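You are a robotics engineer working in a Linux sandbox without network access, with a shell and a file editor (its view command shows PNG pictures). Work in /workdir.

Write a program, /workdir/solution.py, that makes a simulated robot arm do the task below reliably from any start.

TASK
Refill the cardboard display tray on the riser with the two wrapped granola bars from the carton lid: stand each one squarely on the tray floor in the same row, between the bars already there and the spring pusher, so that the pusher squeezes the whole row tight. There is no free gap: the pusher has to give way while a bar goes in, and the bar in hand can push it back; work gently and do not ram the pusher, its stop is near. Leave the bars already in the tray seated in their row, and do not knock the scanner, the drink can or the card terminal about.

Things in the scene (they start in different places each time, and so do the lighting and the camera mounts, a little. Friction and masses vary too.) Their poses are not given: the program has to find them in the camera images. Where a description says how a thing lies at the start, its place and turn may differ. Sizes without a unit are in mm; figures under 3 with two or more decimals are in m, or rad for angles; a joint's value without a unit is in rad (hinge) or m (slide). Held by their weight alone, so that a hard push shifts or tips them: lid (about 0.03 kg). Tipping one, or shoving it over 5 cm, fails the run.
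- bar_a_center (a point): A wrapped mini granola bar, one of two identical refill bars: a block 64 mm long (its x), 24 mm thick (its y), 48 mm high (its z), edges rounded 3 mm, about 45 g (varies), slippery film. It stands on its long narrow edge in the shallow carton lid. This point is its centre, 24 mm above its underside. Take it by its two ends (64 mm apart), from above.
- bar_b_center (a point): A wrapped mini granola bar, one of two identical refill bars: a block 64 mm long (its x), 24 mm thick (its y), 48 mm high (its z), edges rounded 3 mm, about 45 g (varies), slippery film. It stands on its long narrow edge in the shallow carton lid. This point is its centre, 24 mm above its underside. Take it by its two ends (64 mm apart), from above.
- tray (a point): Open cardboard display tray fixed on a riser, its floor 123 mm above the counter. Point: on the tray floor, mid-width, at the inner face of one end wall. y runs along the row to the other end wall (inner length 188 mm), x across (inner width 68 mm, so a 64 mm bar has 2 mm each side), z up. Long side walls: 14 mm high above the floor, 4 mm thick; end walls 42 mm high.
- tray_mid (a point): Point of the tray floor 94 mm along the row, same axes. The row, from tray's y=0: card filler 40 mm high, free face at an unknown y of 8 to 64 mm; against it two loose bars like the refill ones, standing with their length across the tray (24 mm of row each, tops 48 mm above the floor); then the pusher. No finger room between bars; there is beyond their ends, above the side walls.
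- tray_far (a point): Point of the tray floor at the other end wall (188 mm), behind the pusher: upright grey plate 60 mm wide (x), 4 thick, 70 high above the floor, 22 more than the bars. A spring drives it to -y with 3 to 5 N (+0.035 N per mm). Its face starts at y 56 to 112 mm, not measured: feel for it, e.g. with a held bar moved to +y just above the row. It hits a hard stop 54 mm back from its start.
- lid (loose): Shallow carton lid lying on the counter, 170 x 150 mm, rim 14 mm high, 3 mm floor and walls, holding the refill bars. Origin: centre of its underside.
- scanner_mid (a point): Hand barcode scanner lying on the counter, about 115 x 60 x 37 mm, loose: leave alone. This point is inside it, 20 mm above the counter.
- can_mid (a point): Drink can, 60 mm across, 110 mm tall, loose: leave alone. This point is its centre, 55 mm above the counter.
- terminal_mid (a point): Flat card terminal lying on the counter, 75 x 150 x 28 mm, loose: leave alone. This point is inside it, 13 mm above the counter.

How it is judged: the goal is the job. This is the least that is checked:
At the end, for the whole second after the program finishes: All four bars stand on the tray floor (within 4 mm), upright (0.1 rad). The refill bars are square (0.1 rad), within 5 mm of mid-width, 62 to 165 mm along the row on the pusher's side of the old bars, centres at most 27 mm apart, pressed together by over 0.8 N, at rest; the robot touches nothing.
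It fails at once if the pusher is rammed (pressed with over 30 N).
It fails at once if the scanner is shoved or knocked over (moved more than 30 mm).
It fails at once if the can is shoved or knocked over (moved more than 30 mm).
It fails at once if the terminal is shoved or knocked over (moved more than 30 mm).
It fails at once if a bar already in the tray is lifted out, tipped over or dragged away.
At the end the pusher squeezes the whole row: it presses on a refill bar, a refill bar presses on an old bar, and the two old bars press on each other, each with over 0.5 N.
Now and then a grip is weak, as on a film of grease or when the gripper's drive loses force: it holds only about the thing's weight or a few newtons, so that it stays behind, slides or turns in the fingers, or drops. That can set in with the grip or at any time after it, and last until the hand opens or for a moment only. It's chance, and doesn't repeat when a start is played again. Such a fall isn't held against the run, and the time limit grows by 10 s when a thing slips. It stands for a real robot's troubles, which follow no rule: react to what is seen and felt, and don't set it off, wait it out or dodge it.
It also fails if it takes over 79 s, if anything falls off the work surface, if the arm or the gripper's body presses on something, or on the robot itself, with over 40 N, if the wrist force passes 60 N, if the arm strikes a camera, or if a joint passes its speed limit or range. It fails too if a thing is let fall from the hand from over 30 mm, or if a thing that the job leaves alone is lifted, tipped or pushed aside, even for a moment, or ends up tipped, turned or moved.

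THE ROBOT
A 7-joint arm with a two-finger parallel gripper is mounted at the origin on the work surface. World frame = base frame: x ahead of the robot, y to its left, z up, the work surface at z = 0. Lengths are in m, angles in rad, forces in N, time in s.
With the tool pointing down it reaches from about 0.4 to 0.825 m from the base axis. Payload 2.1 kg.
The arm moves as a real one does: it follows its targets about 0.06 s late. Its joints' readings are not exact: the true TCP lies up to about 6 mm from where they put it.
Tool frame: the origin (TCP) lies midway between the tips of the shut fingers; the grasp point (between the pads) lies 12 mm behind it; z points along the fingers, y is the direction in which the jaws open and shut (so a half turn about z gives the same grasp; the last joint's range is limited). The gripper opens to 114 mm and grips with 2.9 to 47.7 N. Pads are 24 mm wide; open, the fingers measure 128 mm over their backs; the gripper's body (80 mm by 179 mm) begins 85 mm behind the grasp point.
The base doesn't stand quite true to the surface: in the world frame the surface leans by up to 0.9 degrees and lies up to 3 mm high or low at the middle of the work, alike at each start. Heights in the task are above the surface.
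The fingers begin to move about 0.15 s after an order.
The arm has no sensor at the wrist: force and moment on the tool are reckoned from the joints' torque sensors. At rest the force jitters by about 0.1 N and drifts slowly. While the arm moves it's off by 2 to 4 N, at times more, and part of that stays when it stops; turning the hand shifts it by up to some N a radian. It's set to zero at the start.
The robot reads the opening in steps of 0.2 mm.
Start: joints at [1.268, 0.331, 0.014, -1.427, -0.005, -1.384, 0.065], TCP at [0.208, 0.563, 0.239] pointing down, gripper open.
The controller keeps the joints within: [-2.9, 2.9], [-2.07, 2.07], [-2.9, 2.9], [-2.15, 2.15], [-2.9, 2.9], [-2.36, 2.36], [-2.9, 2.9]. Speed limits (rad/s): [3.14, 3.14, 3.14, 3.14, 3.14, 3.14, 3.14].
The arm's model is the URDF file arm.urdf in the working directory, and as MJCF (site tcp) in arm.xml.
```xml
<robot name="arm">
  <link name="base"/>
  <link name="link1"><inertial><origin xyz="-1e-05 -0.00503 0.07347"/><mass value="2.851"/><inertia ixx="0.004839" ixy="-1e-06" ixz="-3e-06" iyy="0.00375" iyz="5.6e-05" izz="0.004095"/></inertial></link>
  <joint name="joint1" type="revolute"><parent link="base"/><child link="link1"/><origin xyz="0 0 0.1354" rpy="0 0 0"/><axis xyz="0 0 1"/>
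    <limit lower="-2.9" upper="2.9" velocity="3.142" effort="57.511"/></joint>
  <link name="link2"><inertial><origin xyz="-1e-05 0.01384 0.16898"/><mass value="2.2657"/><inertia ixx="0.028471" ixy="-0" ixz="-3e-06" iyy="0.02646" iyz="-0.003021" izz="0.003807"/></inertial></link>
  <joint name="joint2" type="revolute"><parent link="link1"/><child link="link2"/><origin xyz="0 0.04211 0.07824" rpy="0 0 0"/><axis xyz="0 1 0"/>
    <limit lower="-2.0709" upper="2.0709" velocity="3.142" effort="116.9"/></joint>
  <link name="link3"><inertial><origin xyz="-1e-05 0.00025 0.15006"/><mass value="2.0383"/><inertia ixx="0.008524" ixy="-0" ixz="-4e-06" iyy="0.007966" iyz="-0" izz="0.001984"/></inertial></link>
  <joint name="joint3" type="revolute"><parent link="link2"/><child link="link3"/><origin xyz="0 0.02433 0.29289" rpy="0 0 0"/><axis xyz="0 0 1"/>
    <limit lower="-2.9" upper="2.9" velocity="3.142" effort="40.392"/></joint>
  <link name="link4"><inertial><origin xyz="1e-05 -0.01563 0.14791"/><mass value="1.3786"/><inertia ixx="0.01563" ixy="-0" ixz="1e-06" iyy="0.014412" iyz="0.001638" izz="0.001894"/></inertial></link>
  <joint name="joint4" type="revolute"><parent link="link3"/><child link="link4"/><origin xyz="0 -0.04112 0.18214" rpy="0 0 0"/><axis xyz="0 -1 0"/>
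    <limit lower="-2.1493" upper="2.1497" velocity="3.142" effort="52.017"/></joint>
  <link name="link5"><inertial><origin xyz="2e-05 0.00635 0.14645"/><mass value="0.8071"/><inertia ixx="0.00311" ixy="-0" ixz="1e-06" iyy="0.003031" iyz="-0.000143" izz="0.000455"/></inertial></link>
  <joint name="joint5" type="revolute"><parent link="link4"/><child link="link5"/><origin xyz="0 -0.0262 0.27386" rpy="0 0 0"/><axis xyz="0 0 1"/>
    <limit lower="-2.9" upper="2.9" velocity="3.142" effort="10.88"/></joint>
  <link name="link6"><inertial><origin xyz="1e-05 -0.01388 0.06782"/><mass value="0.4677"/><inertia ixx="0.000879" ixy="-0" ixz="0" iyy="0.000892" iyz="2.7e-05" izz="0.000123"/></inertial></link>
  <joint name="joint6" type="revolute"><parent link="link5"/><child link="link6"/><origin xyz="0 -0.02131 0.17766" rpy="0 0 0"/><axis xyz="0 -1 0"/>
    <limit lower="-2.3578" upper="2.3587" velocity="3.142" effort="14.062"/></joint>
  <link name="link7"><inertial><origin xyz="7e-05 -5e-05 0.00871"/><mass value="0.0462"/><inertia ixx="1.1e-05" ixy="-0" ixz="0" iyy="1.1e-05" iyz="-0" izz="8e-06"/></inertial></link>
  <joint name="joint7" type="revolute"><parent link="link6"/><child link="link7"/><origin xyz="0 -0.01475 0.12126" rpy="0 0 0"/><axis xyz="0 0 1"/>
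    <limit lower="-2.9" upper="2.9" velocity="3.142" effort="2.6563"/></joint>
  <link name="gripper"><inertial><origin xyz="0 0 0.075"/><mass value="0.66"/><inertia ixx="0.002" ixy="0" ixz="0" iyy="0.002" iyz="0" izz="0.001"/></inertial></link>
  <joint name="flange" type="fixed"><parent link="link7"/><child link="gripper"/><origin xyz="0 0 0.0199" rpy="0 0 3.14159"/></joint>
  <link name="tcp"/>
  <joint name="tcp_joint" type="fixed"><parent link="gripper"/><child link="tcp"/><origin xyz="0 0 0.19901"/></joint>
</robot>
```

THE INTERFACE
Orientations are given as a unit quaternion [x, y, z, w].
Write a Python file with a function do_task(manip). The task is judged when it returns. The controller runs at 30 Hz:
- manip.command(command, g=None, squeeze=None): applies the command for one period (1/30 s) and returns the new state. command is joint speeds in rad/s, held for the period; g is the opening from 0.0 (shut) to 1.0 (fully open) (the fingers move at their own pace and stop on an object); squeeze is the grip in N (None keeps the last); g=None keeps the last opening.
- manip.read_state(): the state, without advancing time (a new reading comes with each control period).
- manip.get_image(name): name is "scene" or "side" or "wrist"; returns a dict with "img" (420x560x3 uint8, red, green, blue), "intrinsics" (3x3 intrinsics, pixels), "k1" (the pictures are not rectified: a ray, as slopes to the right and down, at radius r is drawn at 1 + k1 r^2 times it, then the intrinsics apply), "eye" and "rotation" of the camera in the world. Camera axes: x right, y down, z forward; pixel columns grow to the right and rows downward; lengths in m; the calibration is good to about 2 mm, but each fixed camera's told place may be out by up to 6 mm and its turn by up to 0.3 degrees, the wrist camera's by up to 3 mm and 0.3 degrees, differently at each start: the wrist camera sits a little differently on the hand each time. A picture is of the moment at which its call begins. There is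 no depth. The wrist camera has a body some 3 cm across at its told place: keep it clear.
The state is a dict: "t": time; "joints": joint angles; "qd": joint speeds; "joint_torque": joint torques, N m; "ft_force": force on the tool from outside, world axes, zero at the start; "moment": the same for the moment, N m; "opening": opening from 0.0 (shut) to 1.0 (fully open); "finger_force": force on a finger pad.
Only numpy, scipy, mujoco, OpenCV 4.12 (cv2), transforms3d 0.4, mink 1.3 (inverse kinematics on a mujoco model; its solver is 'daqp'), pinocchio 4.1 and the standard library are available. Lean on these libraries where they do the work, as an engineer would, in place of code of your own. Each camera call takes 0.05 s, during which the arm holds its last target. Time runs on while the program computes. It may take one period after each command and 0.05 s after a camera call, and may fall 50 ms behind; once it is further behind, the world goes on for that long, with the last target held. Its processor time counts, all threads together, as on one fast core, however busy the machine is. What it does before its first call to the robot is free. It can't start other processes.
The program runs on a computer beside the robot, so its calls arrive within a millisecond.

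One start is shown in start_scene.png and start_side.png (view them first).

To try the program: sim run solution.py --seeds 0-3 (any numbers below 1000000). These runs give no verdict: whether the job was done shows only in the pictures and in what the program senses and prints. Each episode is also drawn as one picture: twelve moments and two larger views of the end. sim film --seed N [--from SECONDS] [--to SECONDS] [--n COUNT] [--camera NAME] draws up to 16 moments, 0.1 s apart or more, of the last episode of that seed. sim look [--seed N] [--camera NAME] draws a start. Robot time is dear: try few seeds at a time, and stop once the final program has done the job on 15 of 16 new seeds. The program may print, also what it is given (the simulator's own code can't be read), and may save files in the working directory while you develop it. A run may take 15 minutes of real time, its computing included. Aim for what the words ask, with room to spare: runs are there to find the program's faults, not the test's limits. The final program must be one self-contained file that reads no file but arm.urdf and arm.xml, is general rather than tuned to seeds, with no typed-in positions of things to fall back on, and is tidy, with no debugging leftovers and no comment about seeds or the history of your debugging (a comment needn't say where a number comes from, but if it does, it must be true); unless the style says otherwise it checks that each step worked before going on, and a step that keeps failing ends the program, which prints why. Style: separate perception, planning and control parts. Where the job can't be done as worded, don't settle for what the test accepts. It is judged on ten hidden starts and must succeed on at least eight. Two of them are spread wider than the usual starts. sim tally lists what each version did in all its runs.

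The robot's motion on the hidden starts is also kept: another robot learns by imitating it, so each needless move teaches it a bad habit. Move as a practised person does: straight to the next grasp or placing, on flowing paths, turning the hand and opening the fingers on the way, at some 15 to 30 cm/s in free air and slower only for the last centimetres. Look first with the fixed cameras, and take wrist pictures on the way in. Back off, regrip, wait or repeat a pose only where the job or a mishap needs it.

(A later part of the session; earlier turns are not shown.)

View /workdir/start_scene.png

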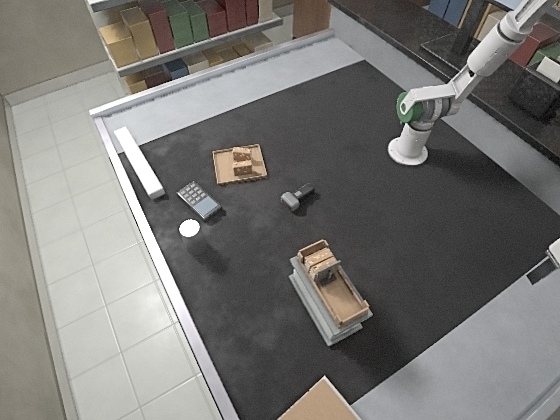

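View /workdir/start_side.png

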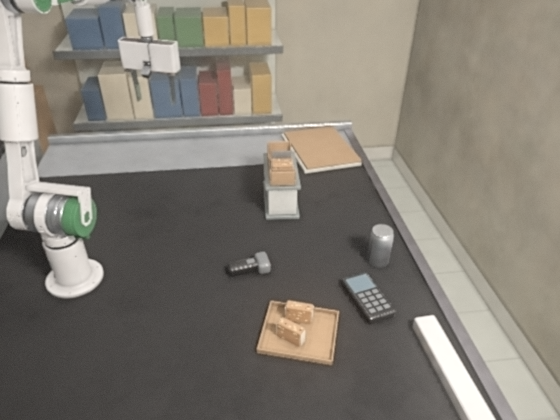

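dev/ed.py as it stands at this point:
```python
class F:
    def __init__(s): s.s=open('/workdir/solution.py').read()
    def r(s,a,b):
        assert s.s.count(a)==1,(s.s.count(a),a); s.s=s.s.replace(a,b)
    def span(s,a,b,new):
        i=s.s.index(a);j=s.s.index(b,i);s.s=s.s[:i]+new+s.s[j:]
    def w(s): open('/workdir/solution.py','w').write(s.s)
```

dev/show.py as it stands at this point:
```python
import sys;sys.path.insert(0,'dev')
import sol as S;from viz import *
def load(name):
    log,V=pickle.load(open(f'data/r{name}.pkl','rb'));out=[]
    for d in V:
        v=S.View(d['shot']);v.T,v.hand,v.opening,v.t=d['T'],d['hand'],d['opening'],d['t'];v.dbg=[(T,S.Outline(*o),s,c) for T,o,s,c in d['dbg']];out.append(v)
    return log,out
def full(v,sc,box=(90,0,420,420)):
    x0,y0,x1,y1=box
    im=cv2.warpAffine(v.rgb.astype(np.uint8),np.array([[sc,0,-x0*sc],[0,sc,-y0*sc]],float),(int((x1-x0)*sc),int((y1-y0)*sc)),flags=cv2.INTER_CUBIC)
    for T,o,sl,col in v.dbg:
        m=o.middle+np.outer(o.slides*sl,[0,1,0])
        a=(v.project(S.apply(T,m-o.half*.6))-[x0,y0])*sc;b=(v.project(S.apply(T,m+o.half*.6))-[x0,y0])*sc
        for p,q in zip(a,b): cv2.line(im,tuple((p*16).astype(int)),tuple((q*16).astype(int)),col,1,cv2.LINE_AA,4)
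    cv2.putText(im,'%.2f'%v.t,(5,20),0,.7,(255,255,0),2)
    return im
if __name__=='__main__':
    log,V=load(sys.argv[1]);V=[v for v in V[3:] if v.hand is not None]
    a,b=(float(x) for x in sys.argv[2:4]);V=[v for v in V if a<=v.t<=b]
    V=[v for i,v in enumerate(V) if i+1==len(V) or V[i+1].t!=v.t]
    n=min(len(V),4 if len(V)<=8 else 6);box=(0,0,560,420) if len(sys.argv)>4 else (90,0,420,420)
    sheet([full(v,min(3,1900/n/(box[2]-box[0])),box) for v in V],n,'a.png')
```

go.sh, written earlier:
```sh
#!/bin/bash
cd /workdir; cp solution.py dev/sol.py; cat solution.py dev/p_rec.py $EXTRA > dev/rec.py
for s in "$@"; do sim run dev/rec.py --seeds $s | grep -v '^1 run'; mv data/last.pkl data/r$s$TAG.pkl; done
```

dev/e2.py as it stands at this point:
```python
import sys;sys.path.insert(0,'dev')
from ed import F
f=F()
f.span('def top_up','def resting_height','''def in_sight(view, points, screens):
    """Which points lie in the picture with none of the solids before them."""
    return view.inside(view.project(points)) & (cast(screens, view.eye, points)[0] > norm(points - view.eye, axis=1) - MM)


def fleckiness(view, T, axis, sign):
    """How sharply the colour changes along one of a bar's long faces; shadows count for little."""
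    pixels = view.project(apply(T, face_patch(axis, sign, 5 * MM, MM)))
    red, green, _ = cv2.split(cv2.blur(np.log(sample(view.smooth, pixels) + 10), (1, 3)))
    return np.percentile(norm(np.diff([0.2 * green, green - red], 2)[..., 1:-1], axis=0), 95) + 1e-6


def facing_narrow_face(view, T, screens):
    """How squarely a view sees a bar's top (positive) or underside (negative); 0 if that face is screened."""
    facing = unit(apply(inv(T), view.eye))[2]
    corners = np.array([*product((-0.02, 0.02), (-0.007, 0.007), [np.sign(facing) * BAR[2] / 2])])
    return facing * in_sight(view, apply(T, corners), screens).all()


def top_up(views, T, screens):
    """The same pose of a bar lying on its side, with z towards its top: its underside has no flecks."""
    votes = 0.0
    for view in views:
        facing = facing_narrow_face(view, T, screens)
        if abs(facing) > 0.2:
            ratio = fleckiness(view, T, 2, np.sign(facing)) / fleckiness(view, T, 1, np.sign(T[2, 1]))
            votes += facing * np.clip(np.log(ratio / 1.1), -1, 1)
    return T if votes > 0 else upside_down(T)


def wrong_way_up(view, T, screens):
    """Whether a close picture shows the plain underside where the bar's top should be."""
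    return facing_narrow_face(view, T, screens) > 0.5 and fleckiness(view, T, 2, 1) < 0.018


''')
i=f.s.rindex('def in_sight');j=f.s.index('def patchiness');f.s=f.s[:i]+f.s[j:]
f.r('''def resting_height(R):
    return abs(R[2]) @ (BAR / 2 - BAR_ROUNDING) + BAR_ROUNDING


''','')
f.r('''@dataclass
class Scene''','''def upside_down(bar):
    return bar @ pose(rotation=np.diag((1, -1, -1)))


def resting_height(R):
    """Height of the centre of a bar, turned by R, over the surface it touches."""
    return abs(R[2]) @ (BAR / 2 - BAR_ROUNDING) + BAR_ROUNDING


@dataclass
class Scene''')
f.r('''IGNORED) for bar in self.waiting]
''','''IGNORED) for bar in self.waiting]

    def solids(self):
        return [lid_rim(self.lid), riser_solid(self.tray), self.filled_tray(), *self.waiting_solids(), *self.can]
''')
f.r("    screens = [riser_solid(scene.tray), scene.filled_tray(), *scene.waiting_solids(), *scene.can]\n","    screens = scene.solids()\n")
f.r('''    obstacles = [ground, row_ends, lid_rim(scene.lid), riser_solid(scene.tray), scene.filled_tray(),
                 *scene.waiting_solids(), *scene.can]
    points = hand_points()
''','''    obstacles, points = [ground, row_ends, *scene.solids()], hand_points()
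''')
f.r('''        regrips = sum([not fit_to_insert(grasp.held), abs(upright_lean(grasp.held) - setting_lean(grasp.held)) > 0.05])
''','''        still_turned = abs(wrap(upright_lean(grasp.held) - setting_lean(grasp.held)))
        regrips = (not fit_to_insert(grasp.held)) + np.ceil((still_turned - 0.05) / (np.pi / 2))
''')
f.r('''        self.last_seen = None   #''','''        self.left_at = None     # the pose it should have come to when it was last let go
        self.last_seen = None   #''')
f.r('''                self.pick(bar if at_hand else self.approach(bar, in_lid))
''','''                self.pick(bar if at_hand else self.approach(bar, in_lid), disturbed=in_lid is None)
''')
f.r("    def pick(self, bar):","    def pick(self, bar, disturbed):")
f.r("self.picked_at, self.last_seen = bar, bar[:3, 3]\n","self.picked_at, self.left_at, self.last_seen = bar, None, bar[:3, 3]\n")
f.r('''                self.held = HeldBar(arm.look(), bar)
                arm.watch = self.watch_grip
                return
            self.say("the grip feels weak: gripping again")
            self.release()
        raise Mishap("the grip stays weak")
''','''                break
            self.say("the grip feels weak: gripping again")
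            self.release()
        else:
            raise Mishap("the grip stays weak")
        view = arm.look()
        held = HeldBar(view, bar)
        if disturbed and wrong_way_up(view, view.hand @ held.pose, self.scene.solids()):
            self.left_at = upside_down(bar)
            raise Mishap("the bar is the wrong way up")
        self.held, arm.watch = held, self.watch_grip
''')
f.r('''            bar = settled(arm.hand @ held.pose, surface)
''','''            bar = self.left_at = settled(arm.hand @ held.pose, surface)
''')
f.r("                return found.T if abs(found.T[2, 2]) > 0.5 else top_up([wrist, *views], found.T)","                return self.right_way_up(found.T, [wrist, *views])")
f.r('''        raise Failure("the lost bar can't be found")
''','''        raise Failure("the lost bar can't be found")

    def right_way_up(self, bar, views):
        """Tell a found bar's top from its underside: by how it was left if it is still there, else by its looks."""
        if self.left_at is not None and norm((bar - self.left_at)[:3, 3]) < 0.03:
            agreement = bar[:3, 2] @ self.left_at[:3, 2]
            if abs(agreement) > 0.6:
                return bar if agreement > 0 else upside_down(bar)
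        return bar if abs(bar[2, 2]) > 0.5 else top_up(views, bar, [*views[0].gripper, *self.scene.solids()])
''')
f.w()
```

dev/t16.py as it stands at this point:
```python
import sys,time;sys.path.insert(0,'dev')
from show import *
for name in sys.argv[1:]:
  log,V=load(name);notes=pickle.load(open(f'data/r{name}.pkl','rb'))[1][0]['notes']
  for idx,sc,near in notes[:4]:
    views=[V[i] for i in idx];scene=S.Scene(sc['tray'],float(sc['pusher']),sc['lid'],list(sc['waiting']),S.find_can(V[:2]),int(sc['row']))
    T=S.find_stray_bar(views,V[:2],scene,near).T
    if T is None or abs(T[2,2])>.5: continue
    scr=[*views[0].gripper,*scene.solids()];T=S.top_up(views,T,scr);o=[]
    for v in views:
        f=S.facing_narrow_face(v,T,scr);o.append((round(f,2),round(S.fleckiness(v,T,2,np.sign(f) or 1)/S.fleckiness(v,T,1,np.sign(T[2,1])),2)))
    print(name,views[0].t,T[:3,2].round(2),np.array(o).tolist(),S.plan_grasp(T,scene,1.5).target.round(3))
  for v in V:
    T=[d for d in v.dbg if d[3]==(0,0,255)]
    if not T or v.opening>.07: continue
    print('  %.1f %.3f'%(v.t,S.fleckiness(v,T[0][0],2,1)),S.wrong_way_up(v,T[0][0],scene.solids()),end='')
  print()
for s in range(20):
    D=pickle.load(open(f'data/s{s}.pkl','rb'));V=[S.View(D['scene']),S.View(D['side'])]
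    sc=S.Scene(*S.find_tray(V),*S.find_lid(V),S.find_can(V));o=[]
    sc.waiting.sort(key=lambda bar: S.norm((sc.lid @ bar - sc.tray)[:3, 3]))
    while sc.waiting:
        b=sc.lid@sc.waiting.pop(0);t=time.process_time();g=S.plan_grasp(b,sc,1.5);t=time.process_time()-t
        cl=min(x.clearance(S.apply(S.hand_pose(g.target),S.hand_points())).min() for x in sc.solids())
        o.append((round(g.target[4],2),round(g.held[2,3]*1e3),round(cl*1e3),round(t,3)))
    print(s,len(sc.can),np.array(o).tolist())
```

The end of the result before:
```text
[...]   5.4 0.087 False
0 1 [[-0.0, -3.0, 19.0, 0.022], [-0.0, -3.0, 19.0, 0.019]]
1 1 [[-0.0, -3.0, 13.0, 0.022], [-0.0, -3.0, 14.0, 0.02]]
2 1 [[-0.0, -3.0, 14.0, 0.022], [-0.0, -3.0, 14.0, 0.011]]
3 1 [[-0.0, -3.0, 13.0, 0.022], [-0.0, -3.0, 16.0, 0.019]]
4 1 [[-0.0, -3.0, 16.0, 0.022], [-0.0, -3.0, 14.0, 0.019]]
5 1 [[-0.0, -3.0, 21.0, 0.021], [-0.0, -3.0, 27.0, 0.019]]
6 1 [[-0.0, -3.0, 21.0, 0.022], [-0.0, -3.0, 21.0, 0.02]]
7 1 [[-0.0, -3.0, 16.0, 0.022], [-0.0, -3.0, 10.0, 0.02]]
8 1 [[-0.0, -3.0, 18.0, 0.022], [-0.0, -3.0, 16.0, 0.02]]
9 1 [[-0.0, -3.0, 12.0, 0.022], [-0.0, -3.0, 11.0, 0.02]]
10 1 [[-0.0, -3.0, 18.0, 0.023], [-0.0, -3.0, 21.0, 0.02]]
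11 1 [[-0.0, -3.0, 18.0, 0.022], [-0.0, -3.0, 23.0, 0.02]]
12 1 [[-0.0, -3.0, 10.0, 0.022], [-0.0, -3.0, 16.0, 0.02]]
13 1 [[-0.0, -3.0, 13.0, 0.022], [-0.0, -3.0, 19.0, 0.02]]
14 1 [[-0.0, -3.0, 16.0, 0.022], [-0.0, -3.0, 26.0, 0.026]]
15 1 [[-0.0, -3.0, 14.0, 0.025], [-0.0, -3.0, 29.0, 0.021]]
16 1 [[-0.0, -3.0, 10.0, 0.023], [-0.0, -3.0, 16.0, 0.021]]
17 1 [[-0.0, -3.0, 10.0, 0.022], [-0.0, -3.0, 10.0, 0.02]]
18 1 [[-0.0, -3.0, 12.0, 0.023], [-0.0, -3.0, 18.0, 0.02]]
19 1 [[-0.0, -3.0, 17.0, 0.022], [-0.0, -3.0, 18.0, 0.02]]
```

```bash
cd /workdir && cat > dev/e2.py <<'EOF'
import sys;sys.path.insert(0,'dev')
from ed import F
f=F()
f.span('def fleckiness','def facing_narrow','''def fleckiness(view, T, axis, sign):
    """How much brightness and hue vary along one of a bar's long faces; shadows hardly change the hue."""
    pixels = view.project(apply(T, face_patch(axis, sign, 5 * MM, MM)))[:, 2:-2]
    red, green, _ = cv2.split(np.log(sample(view.smooth, pixels) + 10))
    rows = np.sort([(image - cv2.blur(image, (9, 1))).std(1) for image in (green, green - red)])
    return rows[:, len(pixels) // 2:].mean(1) + 1e-6


''')
f.r("np.log(ratio / 1.1)","np.log(ratio[0] / 1.1)")
f.r("fleckiness(view, T, 2, 1) < 0.018","fleckiness(view, T, 2, 1)[1] < 0.01")
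f.w()
EOF
python dev/e2.py && dev/go.sh; sed -i 's/np.sign(T\[2,1\])),2)/np.sign(T[2,1]))[0],2)/; s/np.sign(f) or 1)/np.sign(f) or 1)[0]/; s/T\[0\]\[0\],2,1))/T[0][0],2,1)[1])/; s/range(20)/range(0)/' dev/t16.py; python dev/t16.py 22i 12 8i 3i 21i
```

```text
22i 8.25 [-0.87 -0.5  -0.  ] [[-0.47, 0.7200000286102295], [-0.57, 0.6200000047683716], [0.37, 2.4600000381469727]] [ 0.436 -0.064  0.007 -2.618  0.489]
22i 36.975 [-0.1   0.99 -0.  ] [[0.0, 1.2899999618530273], [0.0, 0.8399999737739563], [-0.84, 0.6700000166893005]] [0.556 0.194 0.174 1.676 0.489]
  5.0 0.023 False  13.2 0.001 True  19.3 0.003 True  27.6 0.019 False  40.3 0.004 False  49.0 0.022 False
12 31.925 [-0.21 -0.98 -0.  ] [[-0.28, 0.8600000143051147], [-0.4, 0.6600000262260437], [0.86, 1.909999966621399]] [ 0.566  0.217  0.174 -1.78   0.489]
12 38.9167 [-0.26 -0.97 -0.  ] [[-0.0, 0.41999998688697815], [-0.0, 0.8999999761581421], [0.85, 1.7200000286102295]] [ 0.567  0.233  0.174 -1.833  0.489]
12 45.425 [-0.21 -0.98 -0.  ] [[-0.0, 0.6600000262260437], [-0.0, 1.0199999809265137], [0.86, 1.9700000286102295]] [ 0.569  0.235  0.174 -1.78   0.489]
  4.6 0.031 False  14.1 0.013 False  23.2 0.023 False  35.1 0.012 False  42.0 0.004 False  48.6 0.003 False  55.5 0.017 False
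8i 8.675 [-0.16 -0.99 -0.  ] [[-0.0, 1.059999942779541], [-0.0, 0.8999999761581421], [0.72, 2.25]] [ 0.714 -0.067  0.006 -1.728  0.489]
8i 10.7083 [-0.1  -0.99  0.  ] [[-0.0, 0.47999998927116394], [-0.0, 1.9800000190734863], [0.72, 2.5199999809265137]] [ 0.71  -0.062  0.012 -1.676  0.489]
8i 14.8917 [-0.1  -0.99 -0.  ] [[-0.0, 2.369999885559082], [-0.0, 0.41999998688697815], [0.72, 2.2799999713897705]] [ 0.713 -0.063  0.009 -1.676  0.489]
8i 18.9583 [-0.1  -0.99 -0.  ] [[-0.0, 1.9800000190734863], [-0.0, 0.3700000047683716], [0.72, 2.4000000953674316]] [ 0.713 -0.063  0.009 -1.676  0.489]
  5.4 0.042 False
  4.8 0.021 False  11.1 0.021 False  14.6 0.020 False  17.7 0.020 False  25.4 0.021 False
  5.0 0.019 False  15.2 0.025 False  23.0 0.024 False
```

```bash
cd /workdir && sed -i 's/fleckiness(view, T, 2, 1)\[1\] < 0.01/fleckiness(view, T, 2, 1)[1] < 0.0065/' solution.py && dev/go.sh 30 31 32 33
```

```text
seed 30: ran (24.36 s, 0.19 s of it while the program computed)
  peaks (forces smoothed over 0.04 s; joint_speed as a share of its limit): {'wrist_N': 13.9, 'joint_speed': 0.26}
  printed:
     3.67   refine_bar [ 528.768 -154.272   23.958] d [-1.34 -3.19] 0.79
     4.96   held [-0.125 -0.04  -3.372] lean 0.0 yaw -0.6 roll -0.0 exp [ 0.087 -0.164 -3.372] open 64.2
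     6.88   fit_tray [441.951 217.64  119.958] 92.94 pusher 104.0 (exp 104.0) sup 0.82
     6.88     like 0.87 at 0.00
     7.89     like 0.84 at 0.00
     7.89   fit_tray [441.401 214.904 119.274] 92.93 pusher 105.1 (exp 104.0) sup 0.84
     8.78     like 0.83 at 0.00
     9.22     like 0.83 at 0.00
     9.22   fit_tray [441.286 212.947 117.315] 92.97 pusher 134.2 (exp 132.9) sup 0.84
     9.64     like 0.82 at 0.00
    10.76   lower True [ 0.101  3.741 -2.058] held [-0.125 -0.04  -3.372] open 64.2
    11.62   fit_tray [441.743 213.673 117.151] 93.08 pusher 128.6 (exp 129.1) sup 0.84
     11.6 s: 3 bars stand in the row
    14.14   refine_bar [ 529.872 -213.859   25.052] d [-1.918 -1.502] 0.78
    15.43   held [-0.471 -0.006 -3.111] lean 0.0 yaw 0.6 roll 0.0 exp [ 0.056 -0.366 -3.111] open 64.2
    17.54     like 0.85 at 0.00
    18.73     like 0.88 at 0.00
    18.73   fit_tray [441.167 214.717 117.468] 92.89 pusher 129.0 (exp 129.1) sup 0.76
    19.68     like 0.84 at 0.00
    20.16     like 0.86 at 0.00
    20.16   fit_tray [441.086 212.739 116.15 ] 92.90 pusher 155.7 (exp 155.0) sup 0.75
    20.41     like 0.87 at 0.00
    20.41   fit_tray [441.369 212.78  116.656] 93.04 pusher 155.8 (exp 155.1) sup 0.87
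    20.82     like 0.85 at 0.00
    21.84   lower True [0.163 5.246 0.414] held [-0.471 -0.006 -3.111] open 64.2
    22.71   fit_tray [441.514 212.413 115.678] 92.95 pusher 153.2 (exp 153.0) sup 0.68
     22.7 s: 4 bars stand in the row
seed 30 drawn, picture: /workdir/pics/film_51_30.png
seed 31: ran (65.15 s, 3.15 s of it while the program computed)
  peaks (forces smoothed over 0.04 s; joint_speed as a share of its limit): {'wrist_N': 28.27, 'joint_speed': 0.53}
  printed:
     4.10   refine_bar [ 436.39  -324.501   25.642] d [2.174 0.669] 0.79
     5.38   held [ 0.724  0.222 -3.475] lean -0.0 yaw -0.6 roll -0.0 exp [ 0.015 -0.139 -3.475] open 64.2
     7.77   fit_tray [469.841 191.838 121.642] 88.08 pusher 59.5 (exp 56.0) sup 0.69
     7.77     like 0.77 at 0.00
     8.52     like 0.78 at 0.00
     8.52   fit_tray [469.059 191.055 117.563] 87.98 pusher 59.4 (exp 59.5) sup 0.78
     9.47     like 0.78 at 0.00
     9.92     like 0.79 at 0.00
     9.92   fit_tray [468.686 191.517 116.836] 88.06 pusher 85.3 (exp 87.0) sup 0.85
    10.33     like 0.79 at 0.00
    11.32   lower True [-0.165  4.228  0.624] held [ 0.724  0.222 -3.475] open 64.2
    12.18   fit_tray [468.669 191.299 116.742] 88.03 pusher 83.1 (exp 83.4) sup 0.74
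     12.2 s: 3 bars stand in the row
    15.03   refine_bar [ 454.81  -388.542   25.651] d [-0.752 -0.815] 0.91
    16.28   held [-0.008  0.247 -3.109] lean 0.0 yaw -4.5 roll -0.0 exp [ 0.059 -0.144 -3.109] open 65.5
    18.87     like 0.75 at -0.25
    19.75     like 0.64 at 0.00
    19.75   fit_tray [468.969 190.886 117.78 ] 88.07 pusher 83.7 (exp 83.4) sup 0.81
    20.63     like 0.73 at 0.00
    21.62     like 0.81 at 0.00
    21.62   fit_tray [468.643 191.506 116.542] 88.13 pusher 112.1 (exp 108.7) sup 0.87
    22.03     like 0.67 at 0.00
     22.0 s: the bar didn't reach the tray floor
    22.25     like 0.44 at -0.75
    24.10     like 0.32 at -0.75
    24.10   follow [ -7.508   0.247 -11.   ] lean -21.0 yaw -4.2 roll -1.6
    24.10   fit_tray [468.767 190.66  117.78 ] 88.00 pusher 83.6 (exp 83.7) sup 0.79
    24.10   fit_tray [468.656 191.477 117.026] 87.94 pusher 82.7 (exp 83.6) sup 0.82
    25.63   lower True [ -0.217 -40.664  54.878] held [ -7.508   0.247 -11.   ] open 64.2
    26.47   recognise None
    27.60   stray (array([468.734, 261.124, 189.026]), array([0., 0., 1.]), np.float64(0.95))
    28.96   refine_bar [469.333 256.269 189.026] d [ 0.6   -4.855] 0.91
    30.68   held [-0.627 -0.166 -2.818] lean -0.0 yaw 0.6 roll 0.0 exp [-0.282  0.11  -2.818] open 64.2
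    31.23     like 0.52 at 0.00
    31.68     like 0.88 at 0.00
    31.68   fit_tray [468.712 191.459 117.205] 87.95 pusher 83.0 (exp 82.7) sup 0.80
    32.56     like 0.59 at 0.25
    33.54     like 0.46 at -0.25
    33.54   fit_tray [468.21  191.498 116.343] 87.99 pusher 112.4 (exp 107.2) sup 0.91
     33.5 s: the pusher isn't following the bar
    33.73     like 0.45 at -0.25
    35.08     like 0.52 at 0.00
    35.08   fit_tray [468.611 191.301 117.205] 87.97 pusher 83.1 (exp 83.0) sup 0.75
    35.08   fit_tray [468.645 191.015 118.334] 87.98 pusher 83.6 (exp 83.1) sup 0.86
    36.02   lower True [  0.43  -40.35   46.695] held [-0.627 -0.166 -2.818] open 64.2
    36.62   recognise (array([0.75, 0.75, 0.  ]), array([0.577]))
    37.48   held [-1.91   0.255 -1.741] lean -0.1 yaw 0.6 roll 0.1 exp [-0.319 -0.27  -1.739] open 64.2
    37.99     like 0.59 at 0.25
    38.44     like 0.44 at -0.25
    38.44   fit_tray [468.631 191.492 117.158] 87.92 pusher 83.0 (exp 83.6) sup 0.75
    39.33     like 0.69 at 0.00
    40.31     like 0.60 at 0.25
    40.31   fit_tray [468.303 191.42  116.285] 88.01 pusher 112.7 (exp 106.3) sup 0.86
     40.3 s: the pusher isn't following the bar
    40.49     like 0.61 at 0.25
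    41.84     like 0.63 at 0.25
    41.84   fit_tray [468.596 191.358 117.158] 87.98 pusher 83.1 (exp 83.0) sup 0.75
    41.84   fit_tray [468.505 191.068 118.415] 87.94 pusher 83.9 (exp 83.1) sup 0.81
    42.73   lower True [  0.82  -41.26   47.878] held [-1.91   0.255 -1.741] open 64.2
    43.36   recognise (array([0.75, 0.  , 0.  ]), array([0.916]))
    44.17   held [ 1.083  0.079 -3.388] lean 0.0 yaw 0.6 roll -0.0 exp [ 1.213  0.138 -3.388] open 64.0
    44.68     like 0.60 at 0.25
    45.13     like 0.47 at 0.00
    45.13   fit_tray [468.686 191.47  117.275] 87.93 pusher 83.0 (exp 83.9) sup 0.78
    46.02     like 0.68 at 0.00
    47.00     like 0.58 at 0.00
    47.00   fit_tray [468.222 191.505 116.325] 87.96 pusher 112.7 (exp 105.9) sup 0.88
     47.0 s: the pusher isn't following the bar
    47.18     like 0.58 at 0.00
    48.53     like 0.66 at 0.25
    48.53   fit_tray [468.604 191.324 117.275] 87.99 pusher 83.0 (exp 83.0) sup 0.78
    48.53   fit_tray [468.613 191.069 118.279] 87.98 pusher 83.5 (exp 83.0) sup 0.88
    49.42   lower True [  0.916 -41.133  48.041] held [ 1.083  0.079 -3.388] open 64.0
    50.02   recognise (array([0.  , 0.75, 0.  ]), array([0.882]))
    50.83   held [-0.956 -0.295 -2.728] lean -0.0 yaw 0.6 roll 0.0 exp [-0.579 -0.206 -2.728] open 64.0
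    51.35     like 0.55 at 0.25
    51.80     like 0.51 at 0.00
    51.80   fit_tray [468.676 191.488 117.316] 87.92 pusher 83.0 (exp 83.5) sup 0.80
    52.68     like 0.67 at 0.00
    53.67     like 0.48 at 0.00
    53.67   fit_tray [468.334 191.453 116.33 ] 88.02 pusher 113.0 (exp 105.6) sup 0.88
     53.7 s: the pusher isn't following the bar
    53.85     like 0.48 at 0.00
    55.20     like 0.64 at 0.25
    55.20   fit_tray [468.486 191.336 117.316] 87.94 pusher 82.9 (exp 83.0) sup 0.76
    55.20   fit_tray [468.493 191.066 118.399] 87.95 pusher 83.5 (exp 82.9) sup 0.86
    56.08   lower True [  0.864 -41.516  47.83 ] held [-0.956 -0.295 -2.728] open 64.0
    56.68   recognise (array([0.  , 0.75, 0.  ]), array([0.921]))
    57.50   held [-0.665  0.322 -3.05 ] lean 0.0 yaw 0.6 roll -0.0 exp [ 0.682  0.236 -3.05 ] open 64.0
    58.02     like 0.55 at 0.00
    58.47     like 0.46 at 0.00
    58.47   fit_tray [468.678 191.409 117.322] 87.93 pusher 83.1 (exp 83.5) sup 0.78
    59.35     like 0.62 at -0.25
    60.33     like 0.52 at 0.00
    60.33   fit_tray [468.204 191.429 116.334] 87.96 pusher 112.8 (exp 104.0) sup 0.92
     60.3 s: the pusher isn't following the bar
    60.52     like 0.53 at 0.00
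    61.87     like 0.51 at 0.00
    61.87   fit_tray [468.304 191.348 117.322] 87.89 pusher 82.6 (exp 83.1) sup 0.68
    61.87   fit_tray [468.366 191.107 118.41 ] 87.92 pusher 82.9 (exp 82.6) sup 0.78
    62.75   lower True [  0.566 -40.78   47.917] held [-0.665  0.322 -3.05 ] open 64.0
    63.35   recognise (array([0., 0., 0.]), array([0.903]))
    Stopped: the bar isn't in the row after 6 tries
seed 31 drawn, picture: /workdir/pics/film_52_31.png
seed 32: ran (30.83 s, 1.7 s of it while the program computed)
  peaks (forces smoothed over 0.04 s; joint_speed as a share of its limit): {'wrist_N': 14.25, 'joint_speed': 0.24}
  printed:
     3.64   refine_bar [ 506.272 -150.807   24.572] d [2.706 9.544] 0.73
      5.2 s: the fingers didn't close on the bar's ends
     7.29   stray (array([ 497.272, -180.807,   24.572]), array([0., 0., 1.]), np.float64(0.84))
     9.48   refine_bar [ 494.849 -179.118   24.572] d [-2.423  1.689] 0.62
    11.23   held [-0.157  0.167 -2.801] lean 0.0 yaw -0.0 roll 0.1 exp [ 0.234 -0.701 -2.801] open 64.2
    13.22   fit_tray [504.472 221.028 120.572] 81.36 pusher 113.0 (exp 113.0) sup 0.94
    13.22     like 0.96 at 0.00
    14.27     like 0.97 at 0.00
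    14.27   fit_tray [503.478 222.102 117.549] 81.91 pusher 110.2 (exp 113.0) sup 0.87
    15.18     like 0.92 at 0.00
    15.63     like 0.91 at 0.00
    15.63   fit_tray [502.249 219.794 115.873] 81.90 pusher 138.6 (exp 137.3) sup 0.84
    16.05     like 0.92 at 0.00
    17.13   lower True [ 0.052  4.211 -0.602] held [-0.157  0.167 -2.801] open 64.2
    18.00   fit_tray [502.852 219.952 115.803] 81.94 pusher 134.6 (exp 134.2) sup 0.84
     18.0 s: 3 bars stand in the row
    20.55   refine_bar [ 470.128 -233.03    24.655] d [2.036 1.122] 0.61
    21.83   held [ 0.024 -0.345 -3.313] lean 0.0 yaw 1.2 roll -0.0 exp [-0.067 -0.049 -3.313] open 64.4
    23.98     like 0.94 at 0.00
    25.20     like 0.94 at 0.00
    25.20   fit_tray [503.08  221.903 115.594] 81.96 pusher 135.0 (exp 134.2) sup 0.70
    26.15     like 0.88 at 0.00
    26.60     like 0.88 at 0.00
    26.60   fit_tray [502.4   220.016 115.061] 82.04 pusher 159.7 (exp 160.9) sup 0.71
    26.88     like 0.88 at 0.00
    26.88   fit_tray [502.702 219.961 114.977] 82.11 pusher 161.9 (exp 161.3) sup 0.86
    27.30     like 0.77 at 0.00
    28.32   lower True [-0.003  7.293  0.734] held [ 0.024 -0.345 -3.313] open 64.4
    29.18   fit_tray [502.578 219.553 115.351] 81.99 pusher 158.9 (exp 159.0) sup 0.75
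     29.2 s: 4 bars stand in the row
seed 32 drawn, picture: /workdir/pics/film_53_32.png
seed 33: ran (22.79 s, 0.21 s of it while the program computed)
  peaks (forces smoothed over 0.04 s; joint_speed as a share of its limit): {'wrist_N': 13.5, 'joint_speed': 0.4}
  printed:
     3.83   refine_bar [ 488.982 -197.801   23.205] d [0.861 5.005] 0.61
     5.11   held [-1.633  0.358 -3.503] lean -0.0 yaw -0.4 roll -0.0 exp [-0.008 -0.117 -3.503] open 64.2
     6.53   fit_tray [418.832  15.327 119.205] 79.15 pusher 77.0 (exp 77.0) sup 0.75
     6.53     like 0.95 at -0.25
     7.38     like 0.93 at -0.25
     7.38   fit_tray [417.566  14.984 119.207] 79.11 pusher 76.7 (exp 77.0) sup 0.84
     8.19     like 0.91 at -0.25
     8.71     like 0.91 at -0.25
     8.71   fit_tray [416.82   14.265 119.046] 79.05 pusher 105.2 (exp 104.5) sup 0.77
     9.12     like 0.89 at -0.25
    10.21   lower True [ 0.091  3.199 -1.26 ] held [-1.633  0.358 -3.503] open 64.2
    11.07   fit_tray [417.292  14.341 118.863] 79.13 pusher 100.5 (exp 100.7) sup 0.75
     11.1 s: 3 bars stand in the row
    12.99   refine_bar [ 521.05  -252.855   23.247] d [1.805 6.818] 0.65
    14.28   held [ 0.062  0.185 -3.32 ] lean 0.0 yaw -0.6 roll 0.0 exp [ 0.061  0.197 -3.32 ] open 64.2
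    16.36     like 0.82 at 0.25
    17.38     like 0.83 at 0.25
    17.38   fit_tray [417.405  15.359 119.614] 79.07 pusher 100.5 (exp 100.7) sup 0.86
    18.26     like 0.82 at 0.25
    18.77     like 0.83 at 0.25
    18.77   fit_tray [417.138  14.396 117.053] 79.26 pusher 128.3 (exp 126.7) sup 0.89
    19.19     like 0.82 at 0.00
    20.27   lower True [-0.414  2.506 -1.37 ] held [ 0.062  0.185 -3.32 ] open 64.2
    21.14   fit_tray [417.288  14.416 117.554] 79.23 pusher 124.1 (exp 124.5) sup 0.77
     21.1 s: 4 bars stand in the row
seed 33 drawn, picture: /workdir/pics/film_54_33.png
```

```bash
cd /workdir && python dev/show.py 31 15 34 && cp pics/a.png pics/b.png; python dev/t7.py 31 19.7 22.3 2;python dev/t7.py 31 31.6 33.6 2; python dev/show.py 32 3 12 f; cat dev/t7.py
```

View /workdir/pics/b.png

View /workdir/pics/a.png

```text
19.72 [469.7 238.3 202.5] [ 0.7 -3.6  1.3] [-6.7 -6.1  1.9 -4.5 -2.8  2.4 -8.2] F [-1.7 -0.3 -0.4] 65.3 38.0 0.0
19.83 [471.  246.2 200.4] [1.7 0.6 0.3] [-0.4 -1.9  2.1 -1.8 -3.8  7.1 -3.6] F [-0.4 -0.  -2.1] 65.3 38.0 0.0
19.90 [470.5 245.2 200.1] [ 1.2 -2.4  0.9] [-2.7 -2.6  0.8 -1.5 -5.   1.2 -3.4] F [-1.3 -0.9 -0.4] 65.3 38.0 0.0
19.97 [471.  245.  199.1] [ 1.6 -4.9  1.3] [-5.6 -2.8 -0.5 -1.  -5.5 -1.9 -3. ] F [-0.9 -0.4 -1.1] 65.3 38.0 0.0
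20.03 [472.  245.9 197.9] [ 2.7 -7.6  1.9] [-7.4 -3.7 -3.8 -0.8 -5.9 -2.4 -3.5] F [-1.   0.2 -0.9] 65.3 38.0 0.0
20.10 [472.7 248.3 196.1] [ 3.5 -9.   2.1] [-7.8 -4.  -6.5 -0.9 -6.1 -1.8 -3.5] F [ 0.3 -0.1 -0.8] 65.3 38.0 0.0
20.17 [472.4 252.4 194.1] [ 3.5 -8.3  1.5] [-7.  -3.3 -6.2 -1.3 -5.7 -0.4 -3. ] F [-0.7 -2.3 -1.5] 65.3 38.0 0.0
20.23 [471.5 256.5 192.8] [ 2.8 -7.   0.7] [-6.  -2.4 -1.9 -2.3 -9.9 -0.5  0.2] F [-1.9 -2.1  0.6] 65.3 38.0 0.0
20.30 [471.9 257.  192.3] [ 3.2 -9.3  0.3] [ -5.2  -2.2  -4.4  -3.5 -13.6  -0.9  -0.4] F [-2.9 -1.7  0.6] 65.3 38.0 0.0
20.37 [473.6 257.3 192.3] [  4.9 -12.2   0.2] [ -6.7  -2.3  -8.6  -4.  -15.    0.6  -0.2] F [-1.5 -3.9 -1. ] 65.3 38.0 0.0
20.43 [473.6 260.6 192.3] [  5.2 -12.4   0.2] [ -7.3  -2.4  -9.1  -4.2 -14.    1.3  -0.6] F [ 0.5 -3.9 -0.8] 65.3 38.0 0.0
20.50 [473.7 264.7 192.3] [  5.2 -11.    0.2] [ -7.   -2.3  -7.8  -3.9 -12.6   2.6  -0.8] F [ 0.4 -3.8 -0.5] 65.3 38.0 0.0
20.57 [473.8 267.8 192.2] [  5.2 -10.5   0.1] [ -6.9  -2.3  -7.4  -3.8 -12.3   3.1  -0.9] F [ 1.  -5.5 -0.4] 65.3 38.0 0.0
20.63 [473.9 270.6 192.2] [  5.2 -10.4   0.1] [ -6.8  -2.3  -7.3  -3.9 -12.1   3.3  -1. ] F [ 0.2 -4.5 -1. ] 65.3 38.0 0.0
20.75 [473.9 273.9 192.1] [ 5.2 -9.7  0.1] [ -6.1  -1.9  -7.3  -3.5 -11.6   3.6  -0.7] F [ 0.4 -5.7 -1.6] 65.3 38.0 0.0
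20.82 [474.  276.2 192.1] [  5.2 -10.1   0.1] [ -6.7  -2.2  -7.3  -4.  -11.6   3.5  -1. ] F [ 0.6 -5.2 -0.9] 65.3 38.0 0.0
20.88 [474.  278.8 192.1] [  5.4 -10.4   0.1] [ -6.8  -2.3  -7.5  -4.1 -12.1   3.6  -0.9] F [ 0.7 -4.6 -1.5] 65.3 38.0 0.0
20.95 [474.1 281.6 192.1] [  5.8 -10.7   0.1] [ -6.9  -2.1  -7.8  -4.  -12.9   3.9  -0.6] F [ 0.8 -5.  -2.1] 65.3 38.0 0.0
21.02 [474.  284.5 192.2] [  6.2 -10.3   0.1] [ -6.3  -1.5  -7.8  -3.2 -13.3   4.2   0.4] F [ 0.4 -4.4 -2.7] 65.3 38.0 0.0
21.08 [473.8 286.8 192.3] [ 6.3 -9.2  0.2] [ -5.1  -0.6  -7.6  -1.7 -13.3   4.1   1.6] F [ 1.5 -5.3 -1.3] 65.3 38.0 0.0
21.15 [473.7 287.3 192.4] [ 6.6 -9.2  0.3] [ -4.4  -0.   -7.8  -0.8 -14.5   3.3   2.9] F [ 1.6 -6.9 -1.7] 65.3 37.9 0.0
21.22 [473.7 287.3 192.4] [ 6.9 -9.6  0.4] [ -4.5   0.1  -8.4  -0.6 -15.    3.2   3.5] F [ 1.8 -6.9 -1.8] 65.3 37.9 0.0
21.28 [473.6 287.3 192.4] [  7.2 -10.    0.4] [ -4.7   0.1  -8.8  -0.5 -15.4   3.3   4.1] F [ 2.  -6.8 -1.7] 65.3 37.9 0.0
21.35 [473.6 287.3 192.4] [  7.5 -10.4   0.5] [ -5.    0.   -9.2  -0.5 -15.8   3.3   4.8] F [ 1.8 -7.  -1.6] 65.3 37.9 0.0
21.42 [473.6 287.4 192.4] [  7.7 -10.8   0.6] [ -5.2   0.   -9.5  -0.4 -16.3   3.3   5.4] F [ 2.1 -7.1 -1.6] 65.3 37.9 0.0
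21.48 [473.5 287.4 192.5] [  8.  -11.2   0.6] [ -5.4  -0.   -9.9  -0.4 -16.8   3.2   5.6] F [ 2.  -7.2 -1.3] 65.3 37.9 0.0
21.55 [473.5 287.4 192.5] [  8.2 -11.6   0.7] [ -5.7  -0.  -10.2  -0.3 -17.3   3.2   5.7] F [ 2.  -7.5 -0.9] 65.3 37.9 0.0
21.62 [473.4 287.4 192.5] [  8.5 -12.    0.8] [ -5.9  -0.1 -10.6  -0.2 -17.8   3.    5.9] F [ 2.  -7.7 -0.8] 65.3 37.9 0.0
21.73 [473.3 287.4 192.5] [  8.6 -11.5   1. ] [ -5.2   0.5 -10.8   1.2 -17.6   2.2   6.9] F [ 2.  -7.7 -0.9] 65.3 37.9 0.0
21.80 [473.4 287.4 192.5] [ 8.8 -9.4  2.5] [ -2.9   2.1 -10.4   6.6 -17.2  -1.4   8.3] F [ 1.8 -7.3 -0.6] 65.3 37.9 0.0
21.87 [473.2 287.2 191.6] [ 8.9 -8.8  4.8] [ -2.6   0.9 -10.4  10.4 -16.4  -5.7   6.4] F [ 0.7 -7.7  1.7] 65.3 37.9 0.0
21.93 [472.7 287.  189.1] [ 8.4 -8.7  6.3] [ -2.8  -1.4 -10.2  11.2 -15.5  -8.1   5.4] F [-0.5 -8.   1.5] 65.3 37.9 0.0
22.00 [471.9 287.3 186.2] [ 7.7 -8.1  7.7] [ -3.   -3.   -9.5  12.7 -13.4 -11.5   5. ] F [-2.3 -6.2 11.7] 65.3 38.0 0.0
22.12 [473.5 290.4 184.5] [ 9.2 -4.7 10.4] [ -2.   -5.6  -8.5  15.8 -10.9  -7.3   3.8] F [-2. -3. 15.] 64.4 38.0 0.0
22.18 [473.6 290.9 183.8] [ 9.2 -3.6 12.9] [ -1.6  -7.9  -7.6  19.  -10.  -10.6   3.8] F [-3.5 -4.6 23.7] 64.4 38.0 0.0
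22.25 [473.7 291.3 183.4] [ 9.  -2.5 13.6] [ -1.2  -8.8  -7.   19.6  -8.9 -10.4   5.1] F [-4.6 -4.9 27.8] 64.4 38.1 0.0
31.61 [473.7 235.9 215.9] [ 5.5 -9.4  8.7] [ -6.9  -8.9 -10.    8.3  -6.4  -8.5  -1.8] F [-0.2 -0.6 -0.1] 64.2 37.8 0.0
31.68 [472.5 239.9 209.1] [ 4.6 -8.3  7.2] [-6.8 -8.1 -8.4  6.  -4.8 -6.5 -0.7] F [-0.   0.5  0. ] 64.2 37.8 0.0
31.79 [468.9 248.9 202.4] [ 1.1 -0.9  3.5] [-0.4 -4.4 -0.9  2.4 -2.3 -2.  -1.5] F [-2.5  1.1 -0.6] 64.2 37.8 0.0
31.86 [469.8 249.7 199.9] [ 1.7 -1.1  2.5] [-0.9 -3.7 -0.4  1.  -3.4  0.9 -3.2] F [-0.8 -0.3  0.2] 64.2 37.8 0.0
31.93 [470.1 249.7 197.9] [ 1.7 -3.1  2.2] [-4.2 -3.9 -0.2 -0.1 -3.7 -0.3 -4.3] F [-1.2 -1.5 -0.4] 64.2 37.8 0.0
31.99 [470.8 250.7 195.9] [ 2.1 -5.3  2. ] [-5.7 -4.4 -2.2 -1.3 -4.3 -0.3 -4.9] F [-0.2 -0.3 -0.5] 64.2 37.8 0.0
32.06 [470.4 253.7 193.4] [ 1.6 -5.5  1. ] [-5.4 -3.8 -2.2 -2.8 -4.4  0.2 -4.4] F [-0.   0.7 -2. ] 64.2 37.8 0.0
32.12 [469.5 256.2 191.2] [ 0.5 -5.6 -0.5] [-2.9 -2.8 -2.2 -5.2 -7.1  0.1  0.3] F [-1.2 -0.3 -1.3] 64.2 37.8 0.0
32.19 [470.3 256.2 190.1] [ 0.8 -8.3 -1.7] [ -3.6  -2.   -4.   -7.5 -10.5   0.4  -0. ] F [-1.9 -0.7 -0.7] 64.2 37.8 0.0
32.26 [471.9 256.4 190.4] [  2.1 -11.4  -1.8] [ -4.6  -1.9 -10.3  -7.8  -8.7   1.2  -1. ] F [-2.  -2.5 -1.3] 64.2 37.8 0.0
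32.33 [473.4 257.6 191.2] [  3.6 -13.7  -1.2] [ -5.1  -2.  -11.7  -7.2 -13.9   0.4  -0.7] F [-1.6 -5.4 -1.8] 64.2 37.8 0.0
32.39 [473.5 261.  191.3] [  3.8 -13.9  -1.3] [ -5.6  -1.9 -12.4  -7.2 -12.6   0.7  -1.1] F [-2. -6. -2.] 64.2 37.8 0.0
32.46 [473.8 265.2 191.7] [  3.9 -12.3  -0.9] [ -5.3  -2.  -11.2  -6.2 -11.1   1.6  -1.4] F [-1.9 -6.5 -0.8] 64.2 37.8 0.0
32.52 [473.9 268.9 191.8] [  4.  -11.4  -0.8] [ -5.1  -2.  -10.4  -5.7 -10.3   2.2  -1.6] F [-2.8 -6.1 -2.8] 64.2 37.8 0.0
32.64 [474.  273.6 191.9] [ 4.  -9.3 -0.6] [-3.6 -1.  -9.1 -4.1 -9.7  2.8 -0.7] F [-1.6 -4.9 -1.5] 64.2 37.8 0.0
32.71 [474.  275.7 192.2] [ 4.  -9.8 -0.4] [-4.6 -2.  -9.  -4.7 -9.3  2.5 -1.7] F [-1.2 -6.2 -1.9] 64.2 37.8 0.0
32.77 [474.1 278.5 192.2] [ 3.9 -9.7 -0.4] [-4.7 -2.1 -8.6 -4.8 -9.3  2.7 -1.8] F [-1.1 -6.  -1.2] 64.2 37.8 0.0
32.84 [474.1 281.2 192.2] [  4.3 -10.1  -0.3] [-4.8 -2.1 -9.2 -4.7 -9.8  2.8 -1.7] F [-2.3 -5.9 -0.6] 64.2 37.8 0.0
32.91 [474.2 284.1 192.2] [  4.7 -10.   -0.2] [ -4.5  -1.8  -9.3  -4.2 -10.3   3.   -1.1] F [-2.  -5.7 -1. ] 64.2 37.8 0.0
32.98 [474.1 286.7 192.3] [ 5.  -9.1 -0.1] [ -3.6  -1.   -9.   -3.  -10.8   3.3   0.2] F [-1.9 -6.3 -2.3] 64.2 37.8 0.0
33.04 [474.1 286.8 192.3] [ 5.3 -9.8  0. ] [ -3.3  -0.3  -9.4  -1.9 -12.8   1.5   2.2] F [-2.3 -8.2 -1.7] 64.2 37.8 0.0
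33.11 [474.1 286.9 192.3] [  5.7 -10.3   0.1] [ -3.5  -0.1  -9.7  -1.5 -14.1   0.8   3.1] F [-2.3 -8.9 -1.5] 64.2 37.8 0.0
33.17 [474.1 286.9 192.4] [  6.  -10.9   0.2] [ -3.8  -0.1  -9.9  -1.4 -15.1   0.6   3.5] F [-2.  -9.5 -1.6] 64.2 37.8 0.0
33.24 [474.1 286.9 192.4] [  6.3 -11.5   0.3] [ -4.3  -0.2 -10.1  -1.4 -15.9   0.4   3.9] F [-1.9 -9.7 -1.4] 64.2 37.8 0.0
33.31 [474.1 287.  192.4] [  6.6 -12.    0.4] [ -4.7  -0.3 -10.3  -1.3 -16.8   0.2   4.4] F [ -1.6 -10.   -1.5] 64.2 37.8 0.0
33.38 [474.1 287.  192.4] [  7.  -12.5   0.5] [ -5.2  -0.3 -10.5  -1.3 -17.6  -0.    4.9] F [ -1.4 -10.4  -1.2] 64.2 37.8 0.0
33.44 [474.1 287.  192.4] [  7.3 -13.1   0.6] [ -5.6  -0.4 -10.7  -1.2 -18.5  -0.3   5.5] F [ -1.1 -10.9  -1.2] 64.2 37.8 0.0
33.51 [474.  287.1 192.4] [  7.6 -13.6   0.7] [ -6.1  -0.4 -10.8  -1.1 -19.3  -0.6   6.1] F [ -1.  -11.3  -1.2] 64.2 37.8 0.0
import sys;sys.path.insert(0,'dev')
from show import *;import fly
np.set_printoptions(precision=1)
log,V=load(sys.argv[1]);a,b=map(float,sys.argv[2:4]);st=int(sys.argv[4]) if len(sys.argv)>4 else 1
Q=log[0][1]['joints']+np.cumsum([c/30 for c,s,g in log],0)
for i,(c,s,g) in list(enumerate(log))[::st]:
    if a<=s['t']<=b: print('%.2f'%s['t'],fly.fk(s['joints'])[0]*1e3,(fly.fk(s['joints'])[0]-fly.fk(Q[i])[0])*1e3,(s['joints']-Q[i])*1e3,'F',s['ft_force'],'%.1f %.1f'%(s['opening']*114,s['finger_force']),g)
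```

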